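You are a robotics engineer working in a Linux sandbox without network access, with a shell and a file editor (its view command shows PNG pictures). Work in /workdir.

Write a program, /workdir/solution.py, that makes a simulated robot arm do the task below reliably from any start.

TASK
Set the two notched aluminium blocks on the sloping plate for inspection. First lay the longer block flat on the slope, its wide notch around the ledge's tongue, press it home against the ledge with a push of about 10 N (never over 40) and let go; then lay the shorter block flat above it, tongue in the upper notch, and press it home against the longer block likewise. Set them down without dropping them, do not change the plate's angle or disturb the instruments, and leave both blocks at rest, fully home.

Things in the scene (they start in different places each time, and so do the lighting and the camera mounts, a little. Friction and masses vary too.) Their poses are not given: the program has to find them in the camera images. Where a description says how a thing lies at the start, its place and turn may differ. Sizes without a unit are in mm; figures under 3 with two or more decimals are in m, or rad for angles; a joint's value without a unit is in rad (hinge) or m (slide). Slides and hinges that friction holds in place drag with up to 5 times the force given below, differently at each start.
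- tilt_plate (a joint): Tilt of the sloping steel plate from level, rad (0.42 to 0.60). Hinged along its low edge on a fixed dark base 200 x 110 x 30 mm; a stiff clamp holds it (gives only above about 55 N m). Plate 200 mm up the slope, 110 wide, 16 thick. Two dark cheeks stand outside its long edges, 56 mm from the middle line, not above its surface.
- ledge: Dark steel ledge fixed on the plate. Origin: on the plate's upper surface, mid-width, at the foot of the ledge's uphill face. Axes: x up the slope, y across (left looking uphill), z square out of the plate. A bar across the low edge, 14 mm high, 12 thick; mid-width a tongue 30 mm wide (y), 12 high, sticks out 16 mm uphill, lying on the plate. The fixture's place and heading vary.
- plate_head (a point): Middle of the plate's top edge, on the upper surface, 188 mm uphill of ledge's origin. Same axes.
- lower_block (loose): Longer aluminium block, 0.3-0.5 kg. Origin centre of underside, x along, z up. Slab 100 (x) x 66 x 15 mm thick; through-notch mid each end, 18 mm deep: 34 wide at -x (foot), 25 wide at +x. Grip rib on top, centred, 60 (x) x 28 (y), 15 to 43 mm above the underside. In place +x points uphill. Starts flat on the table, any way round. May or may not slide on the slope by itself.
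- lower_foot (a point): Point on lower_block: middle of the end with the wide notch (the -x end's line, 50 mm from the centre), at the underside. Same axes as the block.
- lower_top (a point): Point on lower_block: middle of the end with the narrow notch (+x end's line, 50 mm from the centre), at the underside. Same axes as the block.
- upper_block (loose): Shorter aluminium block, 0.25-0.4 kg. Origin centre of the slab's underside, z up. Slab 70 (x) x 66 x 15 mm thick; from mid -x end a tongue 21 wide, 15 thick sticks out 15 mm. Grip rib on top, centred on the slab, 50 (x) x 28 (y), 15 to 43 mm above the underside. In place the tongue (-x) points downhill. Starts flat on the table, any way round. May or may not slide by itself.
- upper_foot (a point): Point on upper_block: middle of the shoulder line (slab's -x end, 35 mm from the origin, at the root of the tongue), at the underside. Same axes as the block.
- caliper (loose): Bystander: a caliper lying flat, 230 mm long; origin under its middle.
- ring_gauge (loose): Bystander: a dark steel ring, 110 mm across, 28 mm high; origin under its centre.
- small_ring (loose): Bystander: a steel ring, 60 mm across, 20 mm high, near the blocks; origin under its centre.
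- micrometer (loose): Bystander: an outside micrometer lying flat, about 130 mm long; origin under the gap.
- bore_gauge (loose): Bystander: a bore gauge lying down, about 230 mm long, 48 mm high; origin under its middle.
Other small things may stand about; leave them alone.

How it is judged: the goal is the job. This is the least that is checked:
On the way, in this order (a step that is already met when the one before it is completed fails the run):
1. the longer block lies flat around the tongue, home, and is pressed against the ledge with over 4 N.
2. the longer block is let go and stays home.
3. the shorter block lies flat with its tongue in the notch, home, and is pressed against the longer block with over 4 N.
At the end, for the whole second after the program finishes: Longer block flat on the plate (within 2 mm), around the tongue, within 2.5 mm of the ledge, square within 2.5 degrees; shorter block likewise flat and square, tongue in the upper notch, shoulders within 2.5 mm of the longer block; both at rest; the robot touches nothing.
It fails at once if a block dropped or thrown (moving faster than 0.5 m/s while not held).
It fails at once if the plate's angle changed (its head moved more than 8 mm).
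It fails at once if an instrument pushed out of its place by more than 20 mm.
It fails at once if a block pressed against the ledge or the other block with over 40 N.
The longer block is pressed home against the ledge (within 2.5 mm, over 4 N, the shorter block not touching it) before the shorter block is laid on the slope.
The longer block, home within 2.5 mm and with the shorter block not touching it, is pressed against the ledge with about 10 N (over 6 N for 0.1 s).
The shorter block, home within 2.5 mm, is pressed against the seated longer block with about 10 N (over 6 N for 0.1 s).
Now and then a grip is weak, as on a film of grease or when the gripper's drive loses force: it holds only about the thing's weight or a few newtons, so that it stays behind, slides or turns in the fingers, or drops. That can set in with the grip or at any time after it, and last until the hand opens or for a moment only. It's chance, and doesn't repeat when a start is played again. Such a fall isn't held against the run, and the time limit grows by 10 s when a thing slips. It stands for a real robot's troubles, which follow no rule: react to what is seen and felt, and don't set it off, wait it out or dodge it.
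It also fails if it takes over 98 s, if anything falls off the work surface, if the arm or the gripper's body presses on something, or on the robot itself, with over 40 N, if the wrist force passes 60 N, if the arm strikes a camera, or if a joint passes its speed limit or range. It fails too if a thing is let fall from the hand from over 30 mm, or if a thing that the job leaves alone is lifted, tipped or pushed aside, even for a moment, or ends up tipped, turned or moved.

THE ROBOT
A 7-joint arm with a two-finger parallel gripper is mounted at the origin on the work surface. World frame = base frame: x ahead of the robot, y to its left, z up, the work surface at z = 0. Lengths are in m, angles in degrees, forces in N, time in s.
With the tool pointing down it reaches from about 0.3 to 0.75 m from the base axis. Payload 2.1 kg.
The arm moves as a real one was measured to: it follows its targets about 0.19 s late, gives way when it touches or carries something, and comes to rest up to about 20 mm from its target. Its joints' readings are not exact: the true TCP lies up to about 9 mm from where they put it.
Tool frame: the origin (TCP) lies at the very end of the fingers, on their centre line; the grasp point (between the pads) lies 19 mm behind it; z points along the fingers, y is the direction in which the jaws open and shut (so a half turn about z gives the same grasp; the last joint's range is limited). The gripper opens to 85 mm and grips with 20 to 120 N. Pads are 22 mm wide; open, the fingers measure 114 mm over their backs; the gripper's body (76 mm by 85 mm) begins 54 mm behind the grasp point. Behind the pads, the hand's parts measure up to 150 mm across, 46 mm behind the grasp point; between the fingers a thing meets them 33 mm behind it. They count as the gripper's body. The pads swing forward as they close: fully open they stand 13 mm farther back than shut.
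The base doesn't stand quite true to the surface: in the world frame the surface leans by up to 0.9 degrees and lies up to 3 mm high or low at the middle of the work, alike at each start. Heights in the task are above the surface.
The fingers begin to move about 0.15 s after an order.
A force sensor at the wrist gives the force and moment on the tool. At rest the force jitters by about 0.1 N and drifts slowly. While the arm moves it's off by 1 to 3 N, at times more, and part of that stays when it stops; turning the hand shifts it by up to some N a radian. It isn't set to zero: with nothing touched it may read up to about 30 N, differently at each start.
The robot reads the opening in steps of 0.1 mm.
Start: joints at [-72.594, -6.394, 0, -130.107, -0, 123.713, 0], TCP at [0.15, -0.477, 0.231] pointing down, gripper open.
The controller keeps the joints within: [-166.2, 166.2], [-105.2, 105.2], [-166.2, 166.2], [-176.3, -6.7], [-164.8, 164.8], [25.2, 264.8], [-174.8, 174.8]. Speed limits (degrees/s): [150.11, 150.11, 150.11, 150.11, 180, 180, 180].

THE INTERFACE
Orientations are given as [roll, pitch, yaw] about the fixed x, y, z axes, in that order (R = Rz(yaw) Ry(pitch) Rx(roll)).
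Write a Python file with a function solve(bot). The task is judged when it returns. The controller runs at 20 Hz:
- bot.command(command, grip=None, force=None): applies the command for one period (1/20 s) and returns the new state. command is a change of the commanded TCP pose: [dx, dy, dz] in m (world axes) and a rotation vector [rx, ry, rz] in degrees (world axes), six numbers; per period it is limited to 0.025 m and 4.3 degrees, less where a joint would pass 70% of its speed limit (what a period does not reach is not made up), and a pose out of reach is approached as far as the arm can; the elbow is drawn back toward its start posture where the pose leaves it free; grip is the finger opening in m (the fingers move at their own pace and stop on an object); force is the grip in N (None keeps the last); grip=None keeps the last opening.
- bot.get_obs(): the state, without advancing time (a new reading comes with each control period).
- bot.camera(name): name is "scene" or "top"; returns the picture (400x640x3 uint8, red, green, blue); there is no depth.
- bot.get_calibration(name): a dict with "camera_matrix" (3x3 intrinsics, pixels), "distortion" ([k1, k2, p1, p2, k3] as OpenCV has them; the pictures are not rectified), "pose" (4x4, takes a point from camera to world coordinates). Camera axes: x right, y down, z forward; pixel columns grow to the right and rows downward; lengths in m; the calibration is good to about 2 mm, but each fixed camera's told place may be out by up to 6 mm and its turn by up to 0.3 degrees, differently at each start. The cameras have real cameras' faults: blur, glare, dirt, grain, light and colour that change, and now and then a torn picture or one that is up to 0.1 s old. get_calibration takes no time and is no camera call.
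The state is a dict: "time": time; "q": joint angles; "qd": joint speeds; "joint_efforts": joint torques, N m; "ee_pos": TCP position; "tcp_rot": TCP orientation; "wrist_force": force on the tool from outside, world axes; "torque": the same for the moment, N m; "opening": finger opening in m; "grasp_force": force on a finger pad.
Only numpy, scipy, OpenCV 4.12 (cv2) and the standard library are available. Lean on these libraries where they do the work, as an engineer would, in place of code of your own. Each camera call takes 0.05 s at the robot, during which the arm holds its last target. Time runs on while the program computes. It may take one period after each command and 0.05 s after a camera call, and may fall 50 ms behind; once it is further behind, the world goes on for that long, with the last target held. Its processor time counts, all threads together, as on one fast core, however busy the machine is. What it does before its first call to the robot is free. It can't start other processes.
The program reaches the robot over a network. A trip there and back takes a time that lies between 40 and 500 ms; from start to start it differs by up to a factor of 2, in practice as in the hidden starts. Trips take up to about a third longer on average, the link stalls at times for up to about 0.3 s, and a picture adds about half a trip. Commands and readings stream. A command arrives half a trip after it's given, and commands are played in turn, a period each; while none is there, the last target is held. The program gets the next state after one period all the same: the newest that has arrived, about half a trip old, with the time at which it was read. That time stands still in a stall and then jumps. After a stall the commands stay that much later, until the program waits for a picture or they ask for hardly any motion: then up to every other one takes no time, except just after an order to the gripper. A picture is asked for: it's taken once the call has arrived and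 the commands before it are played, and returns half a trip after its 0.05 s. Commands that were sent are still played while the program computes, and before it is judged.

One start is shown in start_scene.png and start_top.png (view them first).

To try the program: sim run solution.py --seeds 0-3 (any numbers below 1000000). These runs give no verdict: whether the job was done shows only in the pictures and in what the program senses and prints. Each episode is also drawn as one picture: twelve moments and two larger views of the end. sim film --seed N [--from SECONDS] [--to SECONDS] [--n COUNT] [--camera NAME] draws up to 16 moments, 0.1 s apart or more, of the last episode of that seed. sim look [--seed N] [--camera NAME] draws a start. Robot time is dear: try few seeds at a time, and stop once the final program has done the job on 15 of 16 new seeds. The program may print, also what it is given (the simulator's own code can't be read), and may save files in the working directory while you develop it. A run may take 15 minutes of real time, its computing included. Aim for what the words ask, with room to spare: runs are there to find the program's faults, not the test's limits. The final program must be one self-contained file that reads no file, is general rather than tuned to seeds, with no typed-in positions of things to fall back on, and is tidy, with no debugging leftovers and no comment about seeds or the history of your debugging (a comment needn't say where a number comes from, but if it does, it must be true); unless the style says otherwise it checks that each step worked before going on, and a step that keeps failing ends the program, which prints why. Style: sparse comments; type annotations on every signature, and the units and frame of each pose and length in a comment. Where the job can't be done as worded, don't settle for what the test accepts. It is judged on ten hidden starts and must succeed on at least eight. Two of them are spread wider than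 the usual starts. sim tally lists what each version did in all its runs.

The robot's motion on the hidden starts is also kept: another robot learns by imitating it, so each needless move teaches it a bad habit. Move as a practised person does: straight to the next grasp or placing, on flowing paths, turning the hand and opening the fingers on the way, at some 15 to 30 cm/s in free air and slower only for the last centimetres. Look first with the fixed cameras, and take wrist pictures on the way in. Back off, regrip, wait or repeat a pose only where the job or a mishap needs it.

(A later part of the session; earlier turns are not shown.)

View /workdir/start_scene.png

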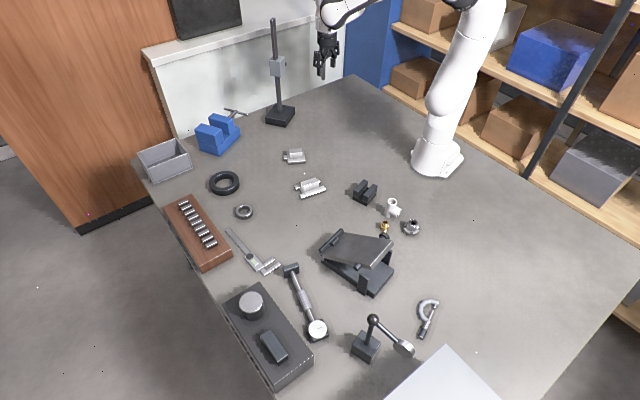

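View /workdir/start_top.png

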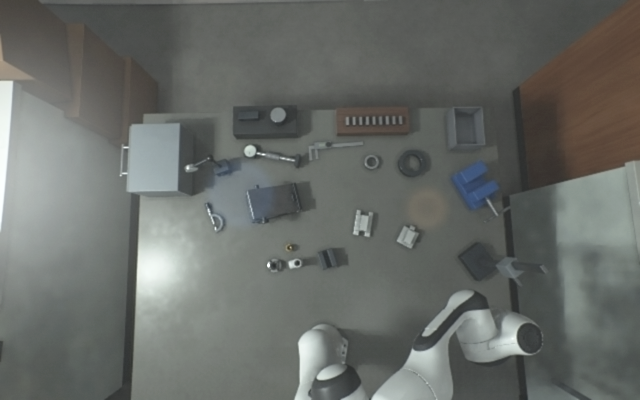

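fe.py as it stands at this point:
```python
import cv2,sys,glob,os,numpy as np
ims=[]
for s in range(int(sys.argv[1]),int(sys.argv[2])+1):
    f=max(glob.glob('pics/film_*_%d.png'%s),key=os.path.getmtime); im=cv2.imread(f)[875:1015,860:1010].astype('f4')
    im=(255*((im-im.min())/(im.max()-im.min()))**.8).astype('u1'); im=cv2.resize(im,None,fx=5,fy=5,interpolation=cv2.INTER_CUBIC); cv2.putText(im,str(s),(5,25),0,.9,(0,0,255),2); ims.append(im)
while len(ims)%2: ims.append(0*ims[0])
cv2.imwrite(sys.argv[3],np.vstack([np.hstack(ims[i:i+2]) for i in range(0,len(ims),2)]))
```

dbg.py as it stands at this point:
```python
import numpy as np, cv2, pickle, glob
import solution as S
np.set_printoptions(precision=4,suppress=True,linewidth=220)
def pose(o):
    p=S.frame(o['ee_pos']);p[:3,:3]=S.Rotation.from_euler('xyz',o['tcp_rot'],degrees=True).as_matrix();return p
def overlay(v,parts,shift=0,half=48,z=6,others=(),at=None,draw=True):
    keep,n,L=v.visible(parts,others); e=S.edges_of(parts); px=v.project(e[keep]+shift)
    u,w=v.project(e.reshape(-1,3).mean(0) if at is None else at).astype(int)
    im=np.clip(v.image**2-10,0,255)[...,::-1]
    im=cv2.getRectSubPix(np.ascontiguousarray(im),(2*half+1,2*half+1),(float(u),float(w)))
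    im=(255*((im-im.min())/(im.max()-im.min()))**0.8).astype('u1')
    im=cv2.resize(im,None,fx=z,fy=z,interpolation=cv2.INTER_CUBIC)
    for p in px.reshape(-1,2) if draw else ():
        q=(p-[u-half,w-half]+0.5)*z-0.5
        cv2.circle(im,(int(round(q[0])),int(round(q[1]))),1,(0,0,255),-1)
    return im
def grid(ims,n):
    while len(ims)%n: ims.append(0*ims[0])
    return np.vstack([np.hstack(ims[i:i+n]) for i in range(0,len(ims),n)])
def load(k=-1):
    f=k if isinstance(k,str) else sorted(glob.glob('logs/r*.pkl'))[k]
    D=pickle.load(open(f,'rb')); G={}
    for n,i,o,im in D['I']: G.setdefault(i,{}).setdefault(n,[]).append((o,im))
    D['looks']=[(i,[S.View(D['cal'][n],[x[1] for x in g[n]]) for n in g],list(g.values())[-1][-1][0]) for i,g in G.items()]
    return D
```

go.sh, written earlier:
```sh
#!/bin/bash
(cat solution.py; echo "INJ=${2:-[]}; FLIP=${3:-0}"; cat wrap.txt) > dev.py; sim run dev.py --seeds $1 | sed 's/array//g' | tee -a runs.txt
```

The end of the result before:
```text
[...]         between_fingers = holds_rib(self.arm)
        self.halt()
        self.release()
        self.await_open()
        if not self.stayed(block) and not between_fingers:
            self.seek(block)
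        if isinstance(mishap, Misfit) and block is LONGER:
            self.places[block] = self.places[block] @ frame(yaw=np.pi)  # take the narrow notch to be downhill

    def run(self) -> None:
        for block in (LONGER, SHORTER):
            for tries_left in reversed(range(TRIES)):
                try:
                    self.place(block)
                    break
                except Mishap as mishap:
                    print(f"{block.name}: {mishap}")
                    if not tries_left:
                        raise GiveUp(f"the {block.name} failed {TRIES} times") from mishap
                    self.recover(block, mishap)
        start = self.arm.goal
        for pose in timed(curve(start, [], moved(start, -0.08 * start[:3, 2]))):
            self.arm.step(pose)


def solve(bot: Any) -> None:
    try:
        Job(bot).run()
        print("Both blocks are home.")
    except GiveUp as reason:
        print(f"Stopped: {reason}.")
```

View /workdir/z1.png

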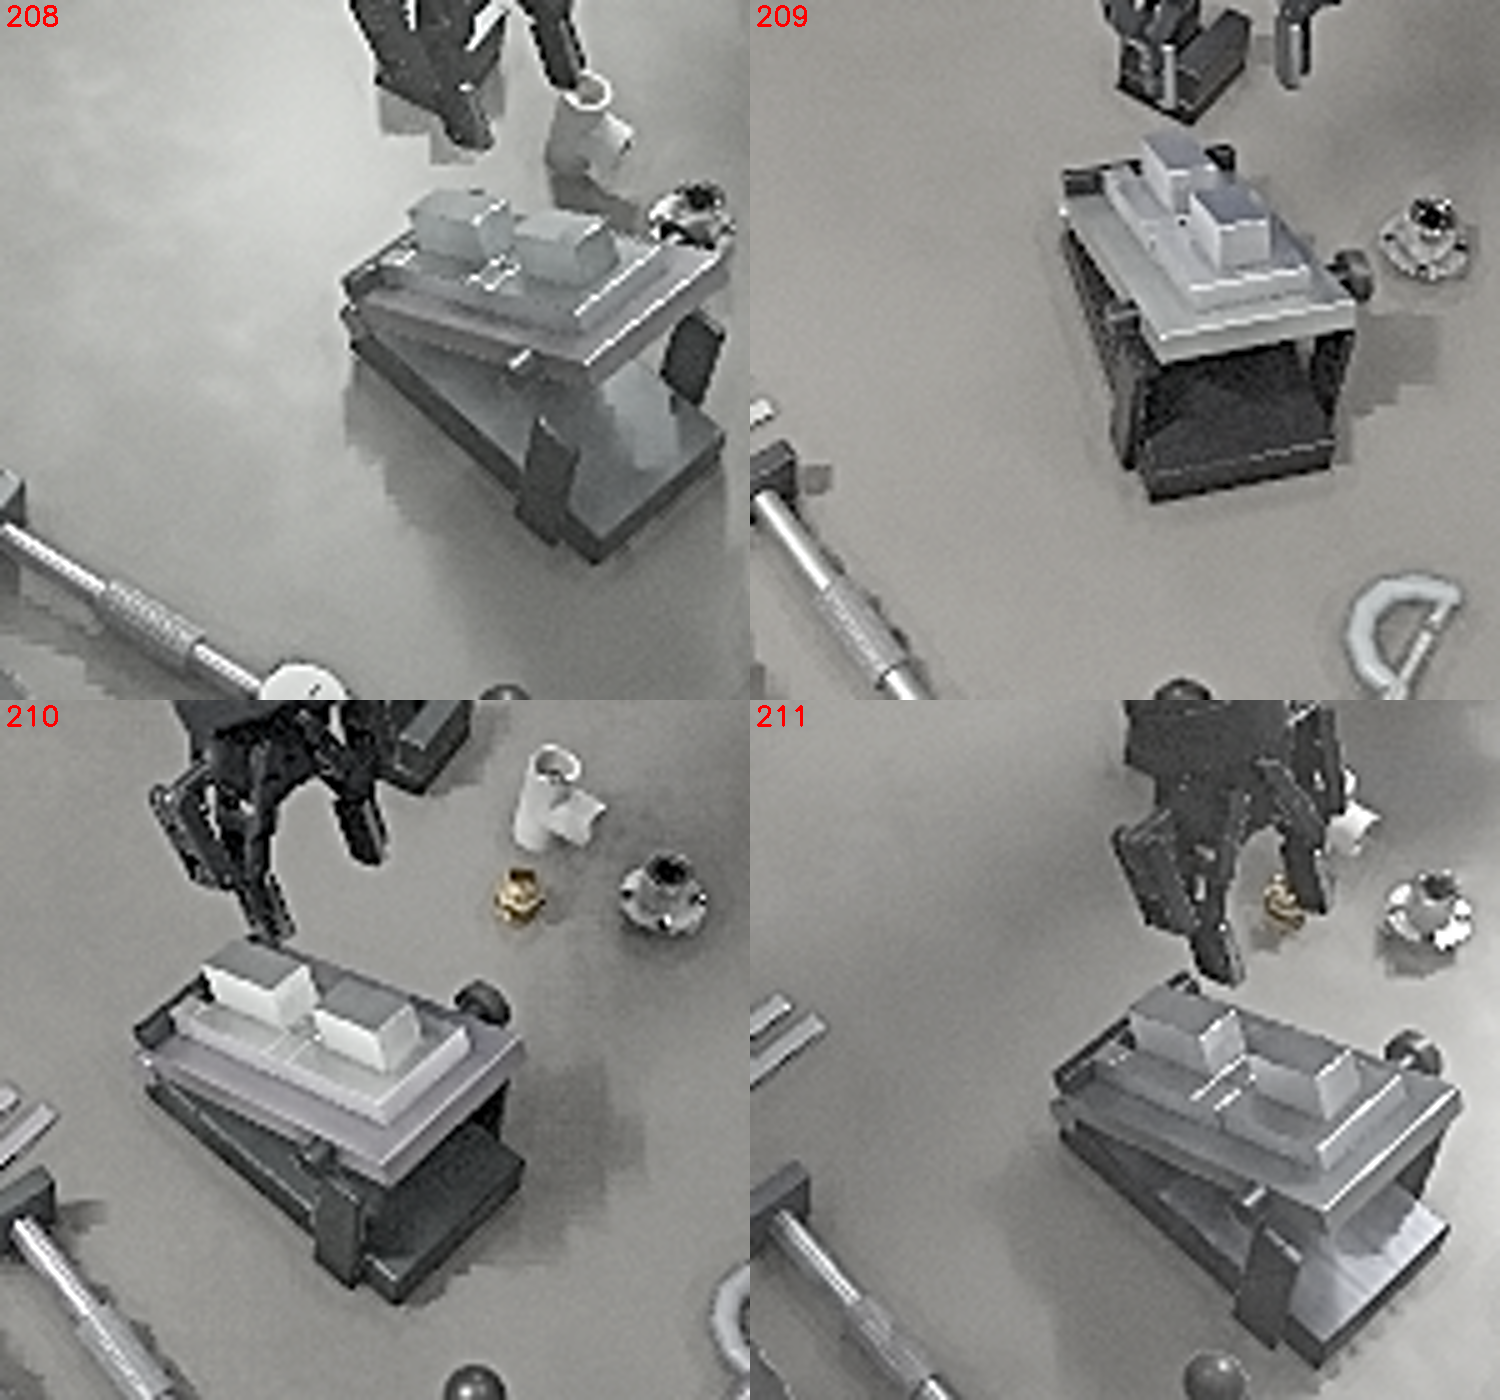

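```bash
cd /workdir && sim film --seed 209 --from 8 --to 19 --n 16 --camera scene; sim film --seed 210 --from 4.5 --to 12 --n 16 --camera scene; sim tally | tail -4
```

```text
picture: /workdir/pics/part_2_209.png
picture: /workdir/pics/part_3_210.png
version 13, dev.py: 1 runs, on seeds 16; peak wrist force 9 N, highest fall 58 mm, largest shift of a thing to be left alone 0 mm
version 14, dev.py: 1 runs, on seeds 17; peak wrist force 12 N, highest fall 10 mm, largest shift of a thing to be left alone 0 mm
version 15, dev.py: 2 runs, on seeds 20-21; peak wrist force 13 N, highest fall 73 mm, largest shift of a thing to be left alone 0 mm
version 16, solution.py as it stands: 12 runs, on seeds 200-211; peak wrist force 13 N, highest fall 0 mm, largest shift of a thing to be left alone 0 mm
```

View /workdir/pics/part_2_209.png

View /workdir/pics/part_3_210.png

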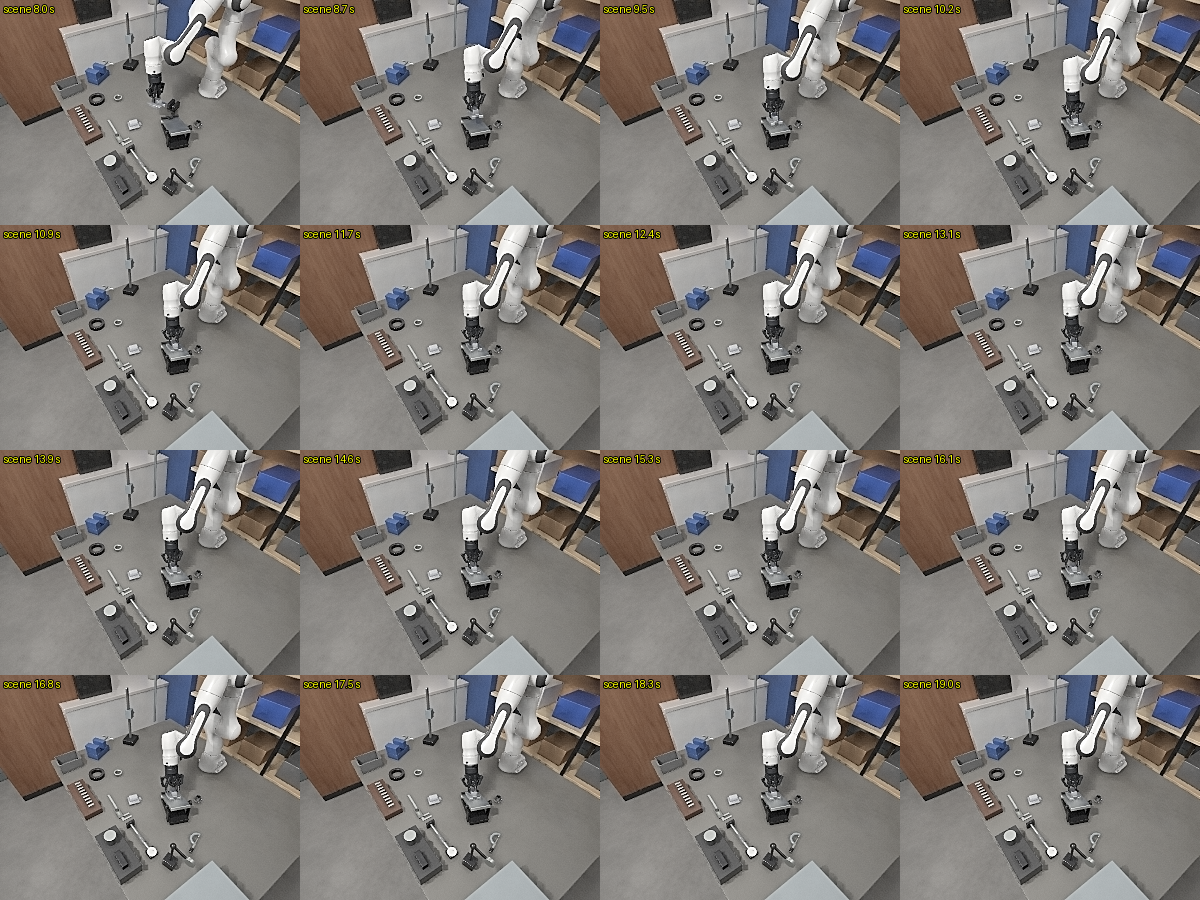

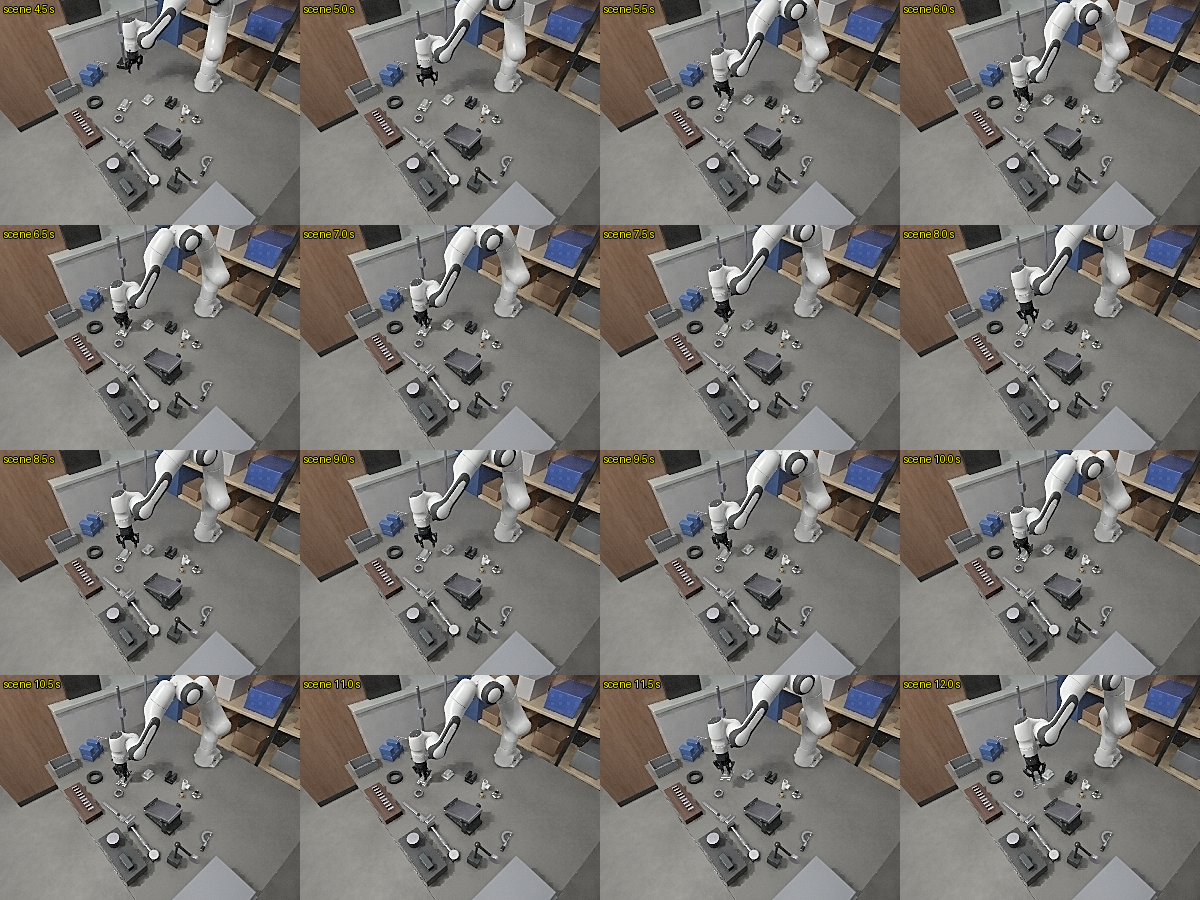

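```bash
cd /workdir && sim run solution.py --seeds 212-215 | tee -a final.txt; python3 fe.py 212 215 z2.png; ./go.sh 209
```

View /workdir/z2.png

```text
seed 212: ran (30.57 s, 1.82 s of it while the program computed)
  peaks (forces smoothed over 0.04 s; joint_speed as a share of its limit): {'wrist_N': 12.12, 'joint_speed': 0.38}
  printed:
    Both blocks are home.
seed 213: ran (33.52 s, 1.87 s of it while the program computed)
  peaks (forces smoothed over 0.04 s; joint_speed as a share of its limit): {'wrist_N': 12.08, 'joint_speed': 0.43}
  printed:
    shorter block: it is not in the fingers
    Both blocks are home.
seed 214: ran (35.19 s, 1.88 s of it while the program computed)
  peaks (forces smoothed over 0.04 s; joint_speed as a share of its limit): {'wrist_N': 11.09, 'joint_speed': 0.38}
  printed:
    Both blocks are home.
seed 215: ran (32.48 s, 1.84 s of it while the program computed)
  peaks (forces smoothed over 0.04 s; joint_speed as a share of its limit): {'wrist_N': 11.21, 'joint_speed': 0.35}
  printed:
    Both blocks are home.
seed 212 drawn, picture: /workdir/pics/film_50_212.png
seed 213 drawn, picture: /workdir/pics/film_50_213.png
seed 214 drawn, picture: /workdir/pics/film_50_214.png
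seed 215 drawn, picture: /workdir/pics/film_50_215.png
4 run
seed 209: ran (30.96 s, 1.22 s of it while the program computed)
  peaks (forces smoothed over 0.04 s; joint_speed as a share of its limit): {'wrist_N': 10.29, 'joint_speed': 0.4}
  printed:
    2.0 fit (([0.4327, 0.0677, 1.1793, 0.4583]), ([0.48, 0.75])) (([ 0.6069, -0.2091,  3.007 ]), ([0.83, 0.71])) (([ 0.6326, -0.0448,  5.9863]), ([0.74, 0.76])) 7
    10.8 seen (([ 0.0774, -0.0027]), 0.5) [ 0.0804 -0.0023 -0.0025]
    13.2 press [ 0.0511  0.0003 -0.    ]
    14.8 seen (([0.0499, 0.0013]), 0.53) [ 0.0509  0.0005 -0.0001]
    23.3 seen (([ 0.1644, -0.0012]), 0.79) [ 0.1664 -0.002  -0.0029]
    25.7 press [0.1361 0.0009 0.0002]
    28.1 seen (([0.135 , 0.0025]), 0.57) [ 0.136   0.0011 -0.0001]
    Both blocks are home.
    logs/r179922128676.pkl
seed 209 drawn, picture: /workdir/pics/film_51_209.png
1 run
```

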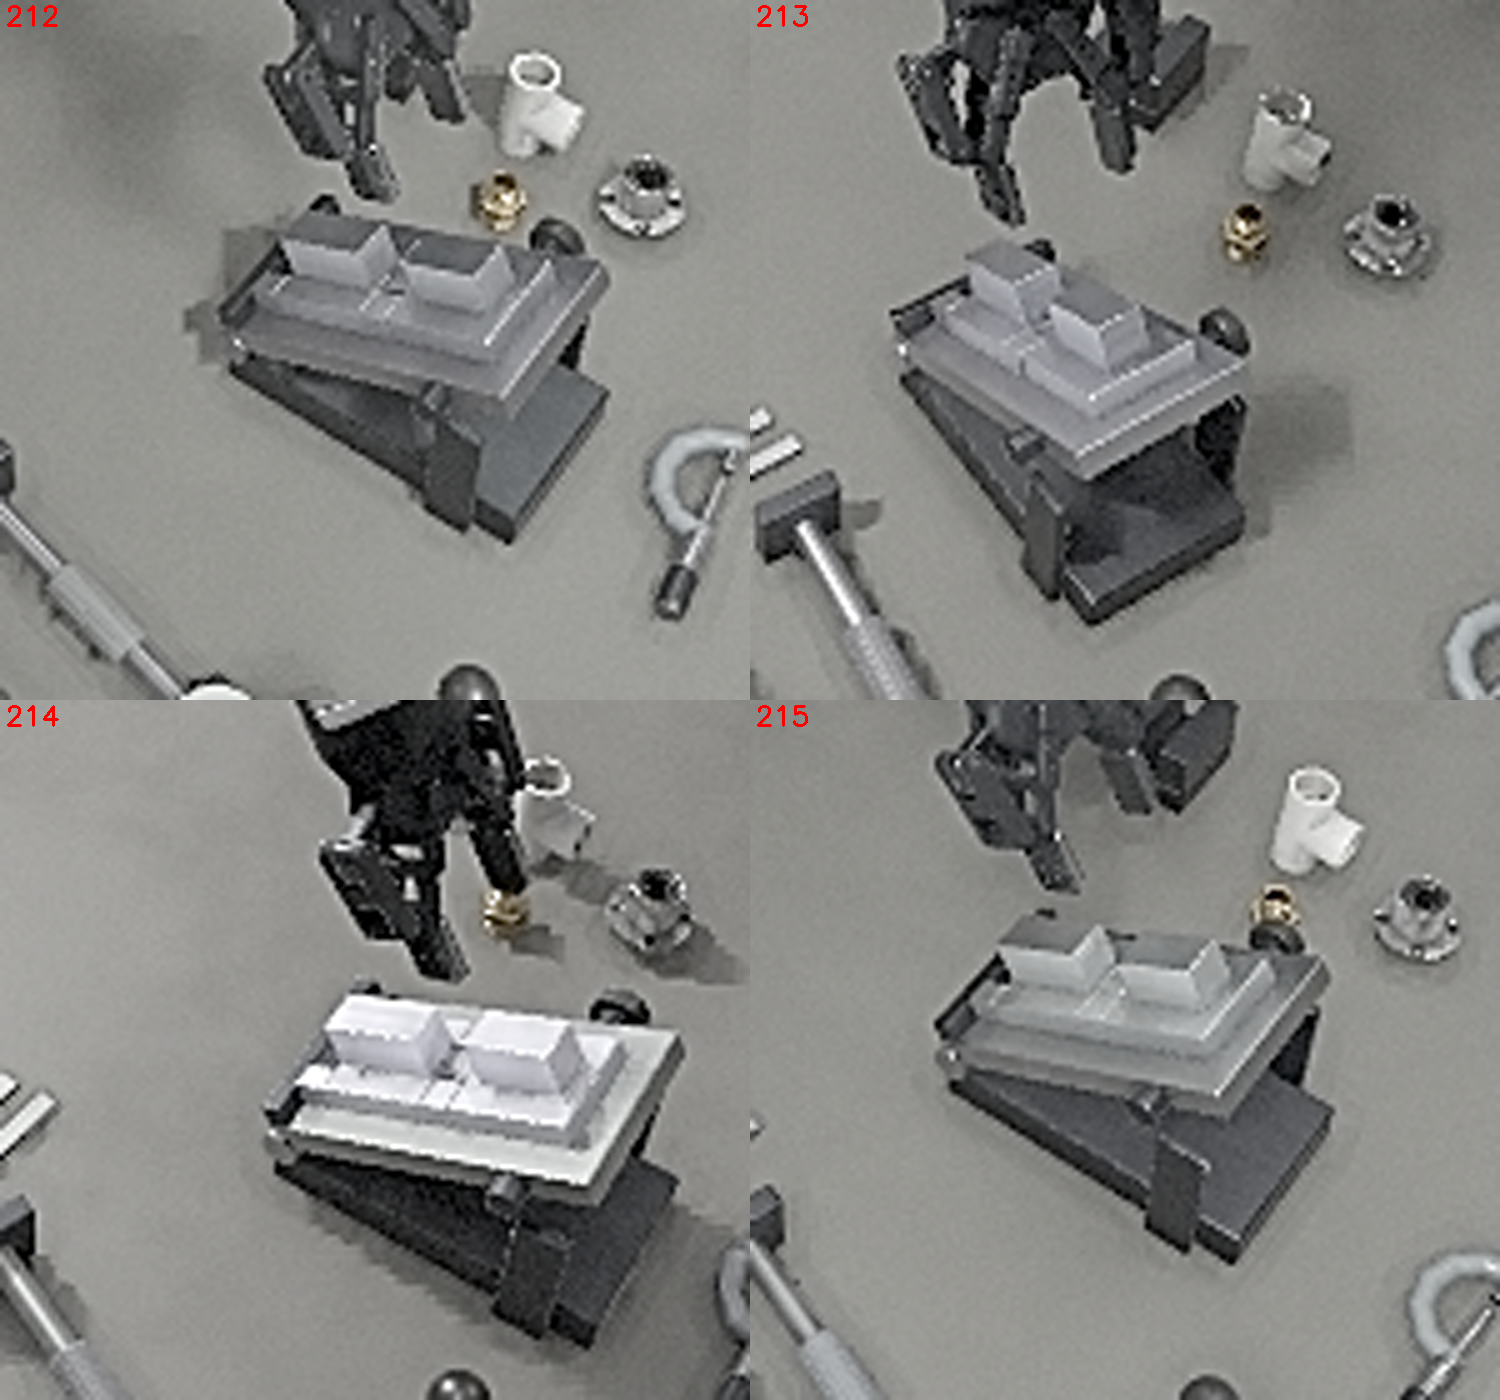

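```bash
cd /workdir && sim film --seed 213 --from 16 --to 23.5 --n 16 --camera scene; sim tally | tail -4; grep -nE "seed|note|debug|open\(|pickle" solution.py; python3 - <<'EOF'
from dbg import *
for f in sorted(glob.glob('logs/r*.pkl'))[-3:]:
    L=load(f)['L']; e=[L[i]['x'][0] for i in range(len(L)-1) if L[i]['tag']=='press' and L[i+1]['tag']!='press']; print(np.round(e,1).tolist())
EOF
```

```text
picture: /workdir/pics/part_4_213.png
version 14, dev.py: 1 runs, on seeds 17; peak wrist force 12 N, highest fall 10 mm, largest shift of a thing to be left alone 0 mm
version 15, dev.py: 2 runs, on seeds 20-21; peak wrist force 13 N, highest fall 73 mm, largest shift of a thing to be left alone 0 mm
version 16, solution.py as it stands: 16 runs, on seeds 200-215; peak wrist force 13 N, highest fall 0 mm, largest shift of a thing to be left alone 0 mm
version 17, dev.py: 1 runs, on seeds 209; peak wrist force 10 N, highest fall 0 mm, largest shift of a thing to be left alone 0 mm
971:    def await_open(self) -> None:
998:        self.await_open()
1071:        self.await_open()
[[11.1, -0.9, 3.9], [11.8, -0.5, 6.1]]
[[11.0, 1.0, 6.2], [12.9, -0.5, 7.7]]
[[11.6, -1.4, 4.0], [10.8, -0.3, 6.7]]
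```

View /workdir/pics/part_4_213.png

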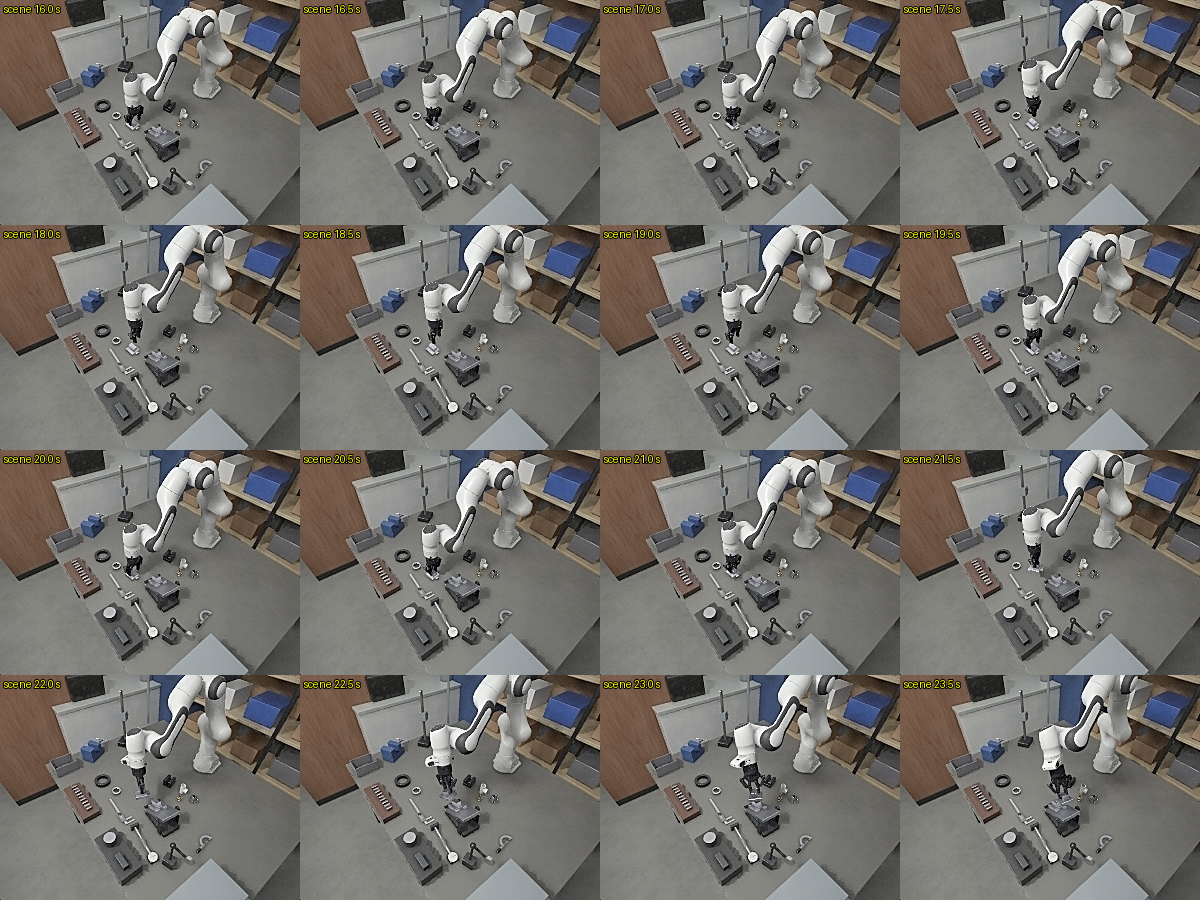

